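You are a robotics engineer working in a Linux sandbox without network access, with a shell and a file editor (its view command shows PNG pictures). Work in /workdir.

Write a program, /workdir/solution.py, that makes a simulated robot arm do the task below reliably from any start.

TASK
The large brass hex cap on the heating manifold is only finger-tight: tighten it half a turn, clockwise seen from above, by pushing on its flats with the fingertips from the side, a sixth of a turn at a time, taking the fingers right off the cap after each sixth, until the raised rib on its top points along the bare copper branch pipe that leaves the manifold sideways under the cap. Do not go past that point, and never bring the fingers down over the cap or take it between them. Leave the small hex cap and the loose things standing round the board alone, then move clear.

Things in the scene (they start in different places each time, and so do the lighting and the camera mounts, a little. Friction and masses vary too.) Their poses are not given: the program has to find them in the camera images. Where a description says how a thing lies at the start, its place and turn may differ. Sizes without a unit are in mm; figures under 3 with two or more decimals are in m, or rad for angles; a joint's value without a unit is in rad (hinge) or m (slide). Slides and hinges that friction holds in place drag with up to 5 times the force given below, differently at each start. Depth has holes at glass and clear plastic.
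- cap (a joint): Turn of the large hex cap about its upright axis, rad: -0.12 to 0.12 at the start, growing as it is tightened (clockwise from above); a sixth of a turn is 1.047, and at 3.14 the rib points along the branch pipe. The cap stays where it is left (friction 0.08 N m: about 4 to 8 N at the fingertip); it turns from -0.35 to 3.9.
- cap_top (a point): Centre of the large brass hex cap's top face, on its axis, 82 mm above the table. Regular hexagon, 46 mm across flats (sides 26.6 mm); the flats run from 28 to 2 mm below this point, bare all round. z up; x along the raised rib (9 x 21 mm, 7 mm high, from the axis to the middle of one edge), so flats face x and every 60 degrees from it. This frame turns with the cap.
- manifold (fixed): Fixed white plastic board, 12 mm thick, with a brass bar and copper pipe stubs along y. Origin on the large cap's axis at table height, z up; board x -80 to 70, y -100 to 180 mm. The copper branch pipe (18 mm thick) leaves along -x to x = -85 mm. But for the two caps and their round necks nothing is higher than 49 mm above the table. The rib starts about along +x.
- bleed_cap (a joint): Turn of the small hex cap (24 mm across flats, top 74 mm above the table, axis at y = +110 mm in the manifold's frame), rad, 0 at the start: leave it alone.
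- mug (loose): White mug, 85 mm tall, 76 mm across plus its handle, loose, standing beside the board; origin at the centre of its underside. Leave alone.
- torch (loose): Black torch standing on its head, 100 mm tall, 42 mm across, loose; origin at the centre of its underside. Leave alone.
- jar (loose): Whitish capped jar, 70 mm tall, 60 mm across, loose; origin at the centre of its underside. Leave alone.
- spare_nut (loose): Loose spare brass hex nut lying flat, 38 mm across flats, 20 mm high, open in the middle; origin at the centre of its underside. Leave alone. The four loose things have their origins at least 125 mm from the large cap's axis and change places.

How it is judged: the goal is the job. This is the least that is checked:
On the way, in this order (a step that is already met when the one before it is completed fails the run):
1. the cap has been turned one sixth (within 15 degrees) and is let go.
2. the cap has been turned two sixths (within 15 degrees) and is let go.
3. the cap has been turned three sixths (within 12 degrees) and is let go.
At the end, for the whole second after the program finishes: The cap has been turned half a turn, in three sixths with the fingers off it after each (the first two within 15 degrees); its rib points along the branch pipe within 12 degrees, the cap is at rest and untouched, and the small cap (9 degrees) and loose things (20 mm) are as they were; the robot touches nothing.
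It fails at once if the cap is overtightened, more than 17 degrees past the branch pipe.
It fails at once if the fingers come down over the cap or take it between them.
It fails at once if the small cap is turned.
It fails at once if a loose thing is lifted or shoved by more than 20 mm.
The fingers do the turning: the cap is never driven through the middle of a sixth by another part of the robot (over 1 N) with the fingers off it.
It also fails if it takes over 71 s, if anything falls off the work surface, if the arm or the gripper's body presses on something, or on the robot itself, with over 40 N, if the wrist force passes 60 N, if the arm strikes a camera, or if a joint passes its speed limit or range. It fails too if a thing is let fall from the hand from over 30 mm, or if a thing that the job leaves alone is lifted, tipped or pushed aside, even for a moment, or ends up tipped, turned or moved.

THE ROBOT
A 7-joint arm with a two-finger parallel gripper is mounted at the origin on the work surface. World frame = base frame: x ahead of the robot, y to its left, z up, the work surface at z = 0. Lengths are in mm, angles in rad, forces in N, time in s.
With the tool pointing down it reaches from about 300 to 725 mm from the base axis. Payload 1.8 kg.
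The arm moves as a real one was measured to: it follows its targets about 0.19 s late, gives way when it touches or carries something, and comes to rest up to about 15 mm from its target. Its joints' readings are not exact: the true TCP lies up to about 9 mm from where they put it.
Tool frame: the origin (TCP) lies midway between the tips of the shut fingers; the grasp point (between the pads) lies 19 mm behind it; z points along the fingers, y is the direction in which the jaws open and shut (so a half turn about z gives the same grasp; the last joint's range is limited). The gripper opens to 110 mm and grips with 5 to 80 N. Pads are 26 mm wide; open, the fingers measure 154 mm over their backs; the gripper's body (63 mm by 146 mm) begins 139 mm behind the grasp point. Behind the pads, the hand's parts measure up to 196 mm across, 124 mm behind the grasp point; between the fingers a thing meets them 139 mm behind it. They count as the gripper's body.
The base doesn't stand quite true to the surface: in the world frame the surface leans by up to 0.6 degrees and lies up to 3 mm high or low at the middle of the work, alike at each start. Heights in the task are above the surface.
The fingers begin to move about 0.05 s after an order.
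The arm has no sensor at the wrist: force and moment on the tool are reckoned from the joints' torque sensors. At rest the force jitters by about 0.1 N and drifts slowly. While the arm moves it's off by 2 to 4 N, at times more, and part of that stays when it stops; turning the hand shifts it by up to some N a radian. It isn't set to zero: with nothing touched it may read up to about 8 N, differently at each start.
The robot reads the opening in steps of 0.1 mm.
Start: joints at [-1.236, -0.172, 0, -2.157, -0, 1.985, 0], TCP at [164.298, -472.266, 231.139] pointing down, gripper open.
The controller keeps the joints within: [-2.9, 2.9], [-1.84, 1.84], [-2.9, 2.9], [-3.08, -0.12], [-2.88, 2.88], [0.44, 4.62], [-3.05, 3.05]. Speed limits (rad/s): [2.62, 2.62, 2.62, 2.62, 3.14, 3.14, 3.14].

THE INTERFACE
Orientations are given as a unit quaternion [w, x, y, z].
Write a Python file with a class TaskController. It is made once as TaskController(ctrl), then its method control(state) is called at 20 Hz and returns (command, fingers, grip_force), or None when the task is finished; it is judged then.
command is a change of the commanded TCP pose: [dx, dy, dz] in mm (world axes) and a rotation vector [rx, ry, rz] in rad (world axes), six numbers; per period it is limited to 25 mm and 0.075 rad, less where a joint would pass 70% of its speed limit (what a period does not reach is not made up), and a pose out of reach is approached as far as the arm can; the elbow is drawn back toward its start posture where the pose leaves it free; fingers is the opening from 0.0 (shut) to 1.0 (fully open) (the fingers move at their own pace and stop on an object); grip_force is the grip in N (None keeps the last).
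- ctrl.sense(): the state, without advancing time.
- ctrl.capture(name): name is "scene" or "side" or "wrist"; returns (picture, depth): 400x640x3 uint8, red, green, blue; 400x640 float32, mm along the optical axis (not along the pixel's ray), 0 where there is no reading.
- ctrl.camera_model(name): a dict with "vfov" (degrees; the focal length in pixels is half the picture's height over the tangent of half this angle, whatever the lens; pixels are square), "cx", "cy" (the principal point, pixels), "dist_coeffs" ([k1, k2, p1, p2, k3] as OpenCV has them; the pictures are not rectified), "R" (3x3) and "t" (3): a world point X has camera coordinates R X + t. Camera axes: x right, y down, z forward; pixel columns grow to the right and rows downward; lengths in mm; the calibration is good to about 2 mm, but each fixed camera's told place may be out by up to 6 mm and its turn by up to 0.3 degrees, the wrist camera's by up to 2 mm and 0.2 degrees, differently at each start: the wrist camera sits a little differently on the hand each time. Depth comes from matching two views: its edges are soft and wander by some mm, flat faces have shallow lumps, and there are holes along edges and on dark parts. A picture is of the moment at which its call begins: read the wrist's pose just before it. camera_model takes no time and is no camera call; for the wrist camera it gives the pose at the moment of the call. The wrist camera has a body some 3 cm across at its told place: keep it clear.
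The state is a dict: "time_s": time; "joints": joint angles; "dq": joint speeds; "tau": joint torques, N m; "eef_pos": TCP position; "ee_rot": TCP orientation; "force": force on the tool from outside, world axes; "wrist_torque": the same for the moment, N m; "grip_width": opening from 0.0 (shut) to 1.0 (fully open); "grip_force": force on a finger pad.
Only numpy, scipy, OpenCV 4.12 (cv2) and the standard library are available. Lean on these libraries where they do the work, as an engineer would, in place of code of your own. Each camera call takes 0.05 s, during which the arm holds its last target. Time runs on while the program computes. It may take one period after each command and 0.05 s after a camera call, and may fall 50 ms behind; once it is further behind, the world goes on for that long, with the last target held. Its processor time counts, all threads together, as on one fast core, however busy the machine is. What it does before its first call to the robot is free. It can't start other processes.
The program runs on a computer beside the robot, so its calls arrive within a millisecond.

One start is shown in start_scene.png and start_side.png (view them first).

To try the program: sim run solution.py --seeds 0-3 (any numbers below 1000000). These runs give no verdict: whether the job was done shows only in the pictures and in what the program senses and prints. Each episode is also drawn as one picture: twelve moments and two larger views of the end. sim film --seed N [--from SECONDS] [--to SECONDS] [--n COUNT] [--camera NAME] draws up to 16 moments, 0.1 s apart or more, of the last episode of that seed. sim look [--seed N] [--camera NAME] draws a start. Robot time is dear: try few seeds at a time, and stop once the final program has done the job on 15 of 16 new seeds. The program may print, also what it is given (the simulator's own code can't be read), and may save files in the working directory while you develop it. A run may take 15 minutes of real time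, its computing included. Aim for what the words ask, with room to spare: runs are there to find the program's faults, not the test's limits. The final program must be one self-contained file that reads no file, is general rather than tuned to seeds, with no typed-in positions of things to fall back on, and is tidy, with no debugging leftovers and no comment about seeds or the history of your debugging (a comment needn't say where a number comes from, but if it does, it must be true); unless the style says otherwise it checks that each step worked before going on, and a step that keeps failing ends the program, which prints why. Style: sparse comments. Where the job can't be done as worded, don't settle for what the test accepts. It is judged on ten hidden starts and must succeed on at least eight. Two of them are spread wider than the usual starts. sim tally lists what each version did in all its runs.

View /workdir/start_scene.png

View /workdir/start_side.png

```bash
cd /workdir; ls -la; sim --help; sim run --help; sim look --help; sim film --help; python3 -c "import matplotlib; print(1)"; nproc
```

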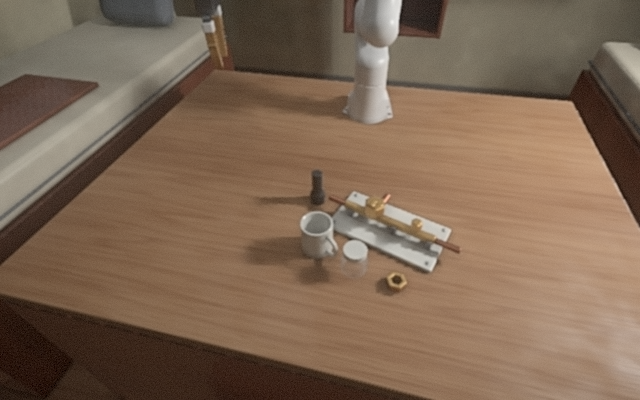

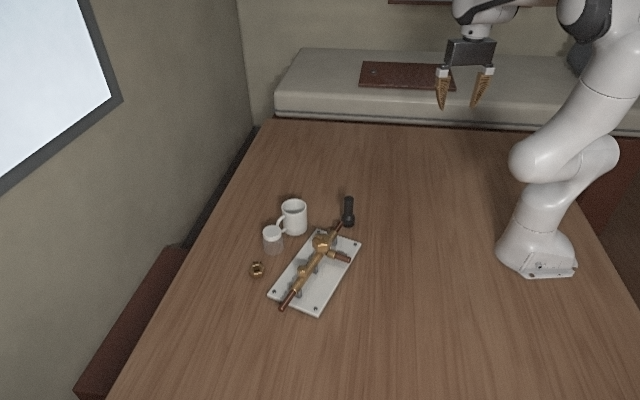

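```text
total 672
drwxr-xr-x  3 agent agent   4096 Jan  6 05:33 .
drwxr-xr-x 23 root  root    4096 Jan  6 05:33 ..
drwxr-xr-x  2 agent agent   4096 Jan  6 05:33 pics
-rw-r--r--  1 agent agent 342230 Jan  1  1970 start_scene.png
-rw-r--r--  1 agent agent 328925 Jan  1  1970 start_side.png
usage: sim [-h] {run,look,film,tally} ...

positional arguments:
  {run,look,film,tally}

options:
  -h, --help            show this help message and exit
usage: sim run [-h] [--seeds SEEDS] [--film] program

positional arguments:
  program

options:
  -h, --help     show this help message and exit
  --seeds SEEDS
  --film
usage: sim look [-h] [--seed SEED] [--camera CAMERA]

options:
  -h, --help       show this help message and exit
  --seed SEED
  --camera CAMERA
usage: sim film [-h] [--seed SEED] [--from START] [--to STOP] [--n N]
                [--camera CAMERA]

options:
  -h, --help       show this help message and exit
  --seed SEED
  --from START
  --to STOP
  --n N
  --camera CAMERA
4
Traceback (most recent call last):
  File "<string>", line 1, in <module>
    import matplotlib; print(1)
    ^^^^^^^^^^^^^^^^^
ModuleNotFoundError: No module named 'matplotlib'
```

```bash
cd /workdir; mkdir -p dev; cat > dev/grab.py <<'E'
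import numpy as np, pickle, time
class TaskController:
    def __init__(s, ctrl):
        s.c=ctrl
        st=ctrl.sense(); print(st)
        out={'st':st}
        for n in ('scene','side','wrist'):
            m=ctrl.camera_model(n); im,d=ctrl.capture(n); out[n]=(m,im,d); print(n,m)
        pickle.dump(out,open('/workdir/dev/g_%d.pkl'%time.time_ns(),'wb'))
    def control(s,st): return None
E
sim run dev/grab.py --seeds 0-5; ls dev pics; python3 -V; python3 -c "import cv2,scipy;print(cv2.__version__,scipy.__version__)"
```

```text
seed 0: ran (1.45 s)
  peaks (forces smoothed over 0.04 s; joint_speed as a share of its limit): {'wrist_N': 0.09, 'joint_speed': 0.0}
  printed:
    {'time_s': 0.0, 'joints': array([-1.23601005e+00, -1.72521926e-01,  1.75570239e-04, -2.15578679e+00,
           -1.51847928e-07,  1.98525714e+00,  1.93692567e-05]), 'dq': array([-0.00259242, -0.00110799, -0.00188572, -0.00022814,  0.00110306,
            0.00377393,  0.0005775 ]), 'tau': array([ -1.27030356, -28.78427548,  -1.366647  ,  27.40155006,
             0.39915159,   3.41457514,   0.11612747]), 'eef_pos': array([ 164.55622418, -472.76965   ,  231.99372666]), 'ee_rot': array([ 5.89433105e-04,  8.15080104e-01, -5.79347419e-01,  8.03171081e-04]), 'force': array([ 2.10255577,  2.43826406, -3.98184525]), 'wrist_torque': array([ 0.38943234, -0.15496923,  0.10950397]), 'grip_force': 0.0, 'grip_width': 0.9995294117647058}
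    scene {'vfov': 58.837967374760986, 'cx': 319.9714720929688, 'cy': 199.55366484155715, 'dist_coeffs': array([0.0208216, 0.       , 0.       , 0.       , 0.       ]), 'R': array([[-0.22619105,  0.97404525,  0.00857102],
           [ 0.67822495,  0.16379979, -0.71636621],
           [-0.69917704, -0.15622255, -0.69767183]]), 't': array([ 156.80609259, -339.64774378, 1334.54438867])}
    side {'vfov': 54.373908134873545, 'cx': 323.5040764049389, 'cy': 200.9910071318611, 'dist_coeffs': array([-0.0113676,  0.       ,  0.       ,  0.       ,  0.       ]), 'R': array([[-0.98017523, -0.19645078,  0.02576047],
           [-0.14408105,  0.61748138, -0.77327705],
           [ 0.13600427, -0.76165861, -0.63354479]]), 't': array([ 575.55817595,  168.77354087, 1080.58035646])}
    wrist {'vfov': 61.20650095405875, 'cx': 317.98043717153274, 'cy': 202.84926060225825, 'dist_coeffs': array([-0.01852193,  0.        ,  0.        ,  0.        ,  0.        ]), 'R': array([[-9.44422182e-01, -3.28734464e-01, -6.28348007e-04],
           [-3.19800079e-01,  9.18308594e-01,  2.33317884e-01],
           [-7.61226120e-02,  2.20551530e-01, -9.72400314e-01]]), 't': array([ 12.73238154, 456.22255373, 576.21126141])}
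seed 1: ran (1.45 s)
  peaks (forces smoothed over 0.04 s; joint_speed as a share of its limit): {'wrist_N': 0.09, 'joint_speed': 0.0}
  printed:
    {'time_s': 0.0, 'joints': array([-1.23599765e+00, -1.72510559e-01,  1.58273105e-04, -2.15579914e+00,
            3.35185710e-06,  1.98528995e+00, -5.14624824e-06]), 'dq': array([-0.00222077, -0.00016413,  0.0029632 ,  0.00197054,  0.00142209,
            0.00184477,  0.00130563]), 'tau': array([ 8.66025677e-01, -2.76742606e+01,  7.88371227e-01,  2.48036851e+01,
            8.59961266e-01,  2.31745932e+00, -1.72248603e-02]), 'eef_pos': array([ 164.55689885, -472.7747172 ,  231.98510001]), 'ee_rot': array([ 5.89560826e-04,  8.15085450e-01, -5.79339890e-01,  8.08658941e-04]), 'force': array([-0.07972894, -3.46727708, -1.05760677]), 'wrist_torque': array([-0.00263261, -0.00066724, -0.01895021]), 'grip_force': 0.0, 'grip_width': 0.9995294117647058}
    scene {'vfov': 58.837967374760986, 'cx': 319.9714720929688, 'cy': 199.55366484155715, 'dist_coeffs': array([0.0208216, 0.       , 0.       , 0.       , 0.       ]), 'R': array([[-0.17827814,  0.98394344,  0.00849723],
           [ 0.66910026,  0.12755524, -0.73214377],
           [-0.72147193, -0.12483973, -0.68109712]]), 't': array([ 120.16400782, -340.82068742, 1319.31789511])}
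    side {'vfov': 54.373908134873545, 'cx': 323.5040764049389, 'cy': 200.9910071318611, 'dist_coeffs': array([-0.0113676,  0.       ,  0.       ,  0.       ,  0.       ]), 'R': array([[-0.98612065, -0.16588942, -0.00683769],
           [-0.1008713 ,  0.63131825, -0.76893579],
           [ 0.13187507, -0.75757374, -0.63928945]]), 't': array([ 581.03976825,  136.7111261 , 1103.7169276 ])}
    wrist {'vfov': 61.20650095405875, 'cx': 317.98043717153274, 'cy': 202.84926060225825, 'dist_coeffs': array([-0.01852193,  0.        ,  0.        ,  0.        ,  0.        ]), 'R': array([[-9.44422182e-01, -3.28734464e-01, -6.28348007e-04],
           [-3.19800079e-01,  9.18308594e-01,  2.33317884e-01],
           [-7.61226120e-02,  2.20551530e-01, -9.72400314e-01]]), 't': array([ 12.73152559, 456.22323768, 576.20822616])}
seed 2: ran (1.45 s)
  peaks (forces smoothed over 0.04 s; joint_speed as a share of its limit): {'wrist_N': 0.09, 'joint_speed': 0.0}
  printed:
    {'time_s': 0.0, 'joints': array([-1.23598095e+00, -1.72510135e-01,  1.66250235e-04, -2.15578795e+00,
           -1.01423476e-05,  1.98529990e+00,  3.11963252e-06]), 'dq': array([ 0.00153342,  0.00084991,  0.00174222, -0.00208099,  0.00110834,
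            0.00054796,  0.00052001]), 'tau': array([ 3.54484700e-01, -2.85881064e+01,  3.05468976e-01,  2.65893812e+01,
            5.36037589e-01,  2.85330413e+00,  2.14980114e-02]), 'eef_pos': array([ 164.56745872, -472.77971688,  231.99106898]), 'ee_rot': array([ 6.01142031e-04,  8.15091730e-01, -5.79331036e-01,  8.13134925e-04]), 'force': array([-0.1715327 , -0.38165638, -3.72124404]), 'wrist_torque': array([ 0.08476558, -0.28214707,  0.02323043]), 'grip_force': 0.0, 'grip_width': 0.9995294117647058}
    scene {'vfov': 58.837967374760986, 'cx': 319.9714720929688, 'cy': 199.55366484155715, 'dist_coeffs': array([0.0208216, 0.       , 0.       , 0.       , 0.       ]), 'R': array([[-0.23314651,  0.97233388, -0.01447518],
           [ 0.67142763,  0.15019173, -0.72569097],
           [-0.70343986, -0.17891135, -0.68786851]]), 't': array([ 179.43784678, -347.84320729, 1340.1090544 ])}
    side {'vfov': 54.373908134873545, 'cx': 323.5040764049389, 'cy': 200.9910071318611, 'dist_coeffs': array([-0.0113676,  0.       ,  0.       ,  0.       ,  0.       ]), 'R': array([[-0.97939529, -0.20159117,  0.0120775 ],
           [-0.13837213,  0.62629248, -0.7672098 ],
           [ 0.14709868, -0.75307285, -0.64128251]]), 't': array([ 589.97105864,  169.86387117, 1112.27712631])}
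    wrist {'vfov': 61.20650095405875, 'cx': 317.98043717153274, 'cy': 202.84926060225825, 'dist_coeffs': array([-0.01852193,  0.        ,  0.        ,  0.        ,  0.        ]), 'R': array([[-9.44422182e-01, -3.28734464e-01, -6.28348007e-04],
           [-3.19800079e-01,  9.18308594e-01,  2.33317884e-01],
           [-7.61226120e-02,  2.20551530e-01, -9.72400314e-01]]), 't': array([ 12.7299301 , 456.22803739, 576.20606801])}
seed 3: ran (1.45 s)
  peaks (forces smoothed over 0.04 s; joint_speed as a share of its limit): {'wrist_N': 0.09, 'joint_speed': 0.0}
  printed:
    {'time_s': 0.0, 'joints': array([-1.23599298e+00, -1.72512366e-01,  1.53862157e-04, -2.15578936e+00,
            2.00450266e-05,  1.98528341e+00,  7.03066242e-06]), 'dq': array([ 0.00020678,  0.00135151, -0.00028243, -0.00148924, -0.00012297,
           -0.0016308 ,  0.00018857]), 'tau': array([ -0.65268646, -25.80459798,  -0.77164734,  24.11693968,
             0.61519209,   2.40623475,   0.06949928]), 'eef_pos': array([ 164.56227287, -472.77504735,  231.99005632]), 'ee_rot': array([ 5.84480792e-04,  8.15080070e-01, -5.79347455e-01,  8.15368703e-04]), 'force': array([1.49832145, 0.75231998, 1.62113933]), 'wrist_torque': array([-0.01825419, -0.1095858 ,  0.05995123]), 'grip_force': 0.0, 'grip_width': 0.9995294117647058}
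    scene {'vfov': 58.837967374760986, 'cx': 319.9714720929688, 'cy': 199.55366484155715, 'dist_coeffs': array([0.0208216, 0.       , 0.       , 0.       , 0.       ]), 'R': array([[-0.21722116,  0.97611095, -0.00473064],
           [ 0.6756256 ,  0.14685055, -0.72247143],
           [-0.70451758, -0.16013222, -0.69138459]]), 't': array([ 167.95873739, -351.00963126, 1339.4618547 ])}
    side {'vfov': 54.373908134873545, 'cx': 323.5040764049389, 'cy': 200.9910071318611, 'dist_coeffs': array([-0.0113676,  0.       ,  0.       ,  0.       ,  0.       ]), 'R': array([[-0.98167554, -0.1897295 ,  0.01777195],
           [-0.12969264,  0.59687371, -0.7917838 ],
           [ 0.13961714, -0.77957969, -0.61054285]]), 't': array([ 561.46155622,  178.18431707, 1097.47638929])}
    wrist {'vfov': 61.20650095405875, 'cx': 317.98043717153274, 'cy': 202.84926060225825, 'dist_coeffs': array([-0.01852193,  0.        ,  0.        ,  0.        ,  0.        ]), 'R': array([[-9.44422182e-01, -3.28734464e-01, -6.28348007e-04],
           [-3.19800079e-01,  9.18308594e-01,  2.33317884e-01],
           [-7.61226120e-02,  2.20551530e-01, -9.72400314e-01]]), 't': array([ 12.7316356 , 456.22419188, 576.20966955])}
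seed 4: ran (1.45 s)
  peaks (forces smoothed over 0.04 s; joint_speed as a share of its limit): {'wrist_N': 0.09, 'joint_speed': 0.0}
  printed:
    {'time_s': 0.0, 'joints': array([-1.23599472e+00, -1.72510037e-01,  1.62747829e-04, -2.15577941e+00,
            5.93912479e-06,  1.98528257e+00, -1.98846255e-05]), 'dq': array([-0.00078572, -0.00118403, -0.00094766,  0.00037126,  0.00085178,
           -0.00059351,  0.00018198]), 'tau': array([  2.37060908, -27.15846505,   2.22780142,  25.48931522,
             1.78191532,   2.74886632,   0.20836839]), 'eef_pos': array([ 164.56288767, -472.77876355,  231.99352492]), 'ee_rot': array([ 5.92335744e-04,  8.15091537e-01, -5.79331316e-01,  8.13938487e-04]), 'force': array([-4.58900509, -1.07366876, -0.99157233]), 'wrist_torque': array([-0.19068464,  0.64873931,  0.22095121]), 'grip_force': 0.0, 'grip_width': 0.9995294117647058}
    scene {'vfov': 58.837967374760986, 'cx': 319.9714720929688, 'cy': 199.55366484155715, 'dist_coeffs': array([0.0208216, 0.       , 0.       , 0.       , 0.       ]), 'R': array([[-0.20518339,  0.97871034, -0.00508407],
           [ 0.6567501 ,  0.13383033, -0.74213795],
           [-0.72565769, -0.15561334, -0.67022788]]), 't': array([ 128.22815137, -315.48373454, 1352.39137967])}
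    side {'vfov': 54.373908134873545, 'cx': 323.5040764049389, 'cy': 200.9910071318611, 'dist_coeffs': array([-0.0113676,  0.       ,  0.       ,  0.       ,  0.       ]), 'R': array([[-0.98906494, -0.14670047,  0.01515006],
           [-0.10655505,  0.63979923, -0.76111955],
           [ 0.1019636 , -0.75441097, -0.64843466]]), 't': array([ 559.59477629,  155.67877008, 1108.95106126])}
    wrist {'vfov': 61.20650095405875, 'cx': 317.98043717153274, 'cy': 202.84926060225825, 'dist_coeffs': array([-0.01852193,  0.        ,  0.        ,  0.        ,  0.        ]), 'R': array([[-9.44422182e-01, -3.28734464e-01, -6.28348007e-04],
           [-3.19800079e-01,  9.18308594e-01,  2.33317884e-01],
           [-7.61226120e-02,  2.20551530e-01, -9.72400314e-01]]), 't': array([ 12.73170562, 456.22192376, 576.20767944])}
seed 5: ran (1.45 s)
  peaks (forces smoothed over 0.04 s; joint_speed as a share of its limit): {'wrist_N': 0.09, 'joint_speed': 0.0}
  printed:
    {'time_s': 0.0, 'joints': array([-1.23599205e+00, -1.72523188e-01,  1.59522772e-04, -2.15580827e+00,
            8.29527874e-06,  1.98526698e+00, -2.36412282e-05]), 'dq': array([-0.00129748, -0.0023083 ,  0.00099198, -0.00026776,  0.0009973 ,
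           -0.00328985, -0.00129156]), 'tau': array([  1.0312669 , -26.59746731,   0.86704435,  23.96622224,
             1.10062651,   1.54727093,  -0.29923317]), 'eef_pos': array([ 164.55794085, -472.76311499,  231.98505936]), 'ee_rot': array([ 5.82168717e-04,  8.15092218e-01, -5.79330384e-01,  8.01968978e-04]), 'force': array([-0.10881475, -2.62528224, -0.75441404]), 'wrist_torque': array([-0.92235028,  0.12823902, -0.30376918]), 'grip_force': 0.0, 'grip_width': 0.9995294117647058}
    scene {'vfov': 58.837967374760986, 'cx': 319.9714720929688, 'cy': 199.55366484155715, 'dist_coeffs': array([0.0208216, 0.       , 0.       , 0.       , 0.       ]), 'R': array([[-0.23337294,  0.97223316,  0.0173133 ],
           [ 0.66897552,  0.17345037, -0.72276326],
           [-0.7056974 , -0.15709122, -0.69087881]]), 't': array([ 173.18348499, -337.5133291 , 1330.44785279])}
    side {'vfov': 54.373908134873545, 'cx': 323.5040764049389, 'cy': 200.9910071318611, 'dist_coeffs': array([-0.0113676,  0.       ,  0.       ,  0.       ,  0.       ]), 'R': array([[-0.98455113, -0.1746993 , -0.01179974],
           [-0.10056755,  0.61935932, -0.77863997],
           [ 0.14333614, -0.76542419, -0.62735999]]), 't': array([ 574.67555726,  159.32372848, 1099.00280972])}
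    wrist {'vfov': 61.20650095405875, 'cx': 317.98043717153274, 'cy': 202.84926060225825, 'dist_coeffs': array([-0.01852193,  0.        ,  0.        ,  0.        ,  0.        ]), 'R': array([[-9.44422182e-01, -3.28734464e-01, -6.28348007e-04],
           [-3.19800079e-01,  9.18308594e-01,  2.33317884e-01],
           [-7.61226120e-02,  2.20551530e-01, -9.72400314e-01]]), 't': array([ 12.73045291, 456.22771569, 576.2080413 ])}
6 run
dev:
g_1799213624699607731.pkl
g_1799213624724867780.pkl
g_1799213624733641309.pkl
g_1799213624735875679.pkl
g_1799213627201410582.pkl
g_1799213627414880589.pkl
grab.py

pics:
Python 3.13.15
4.12.0 1.16.1
```

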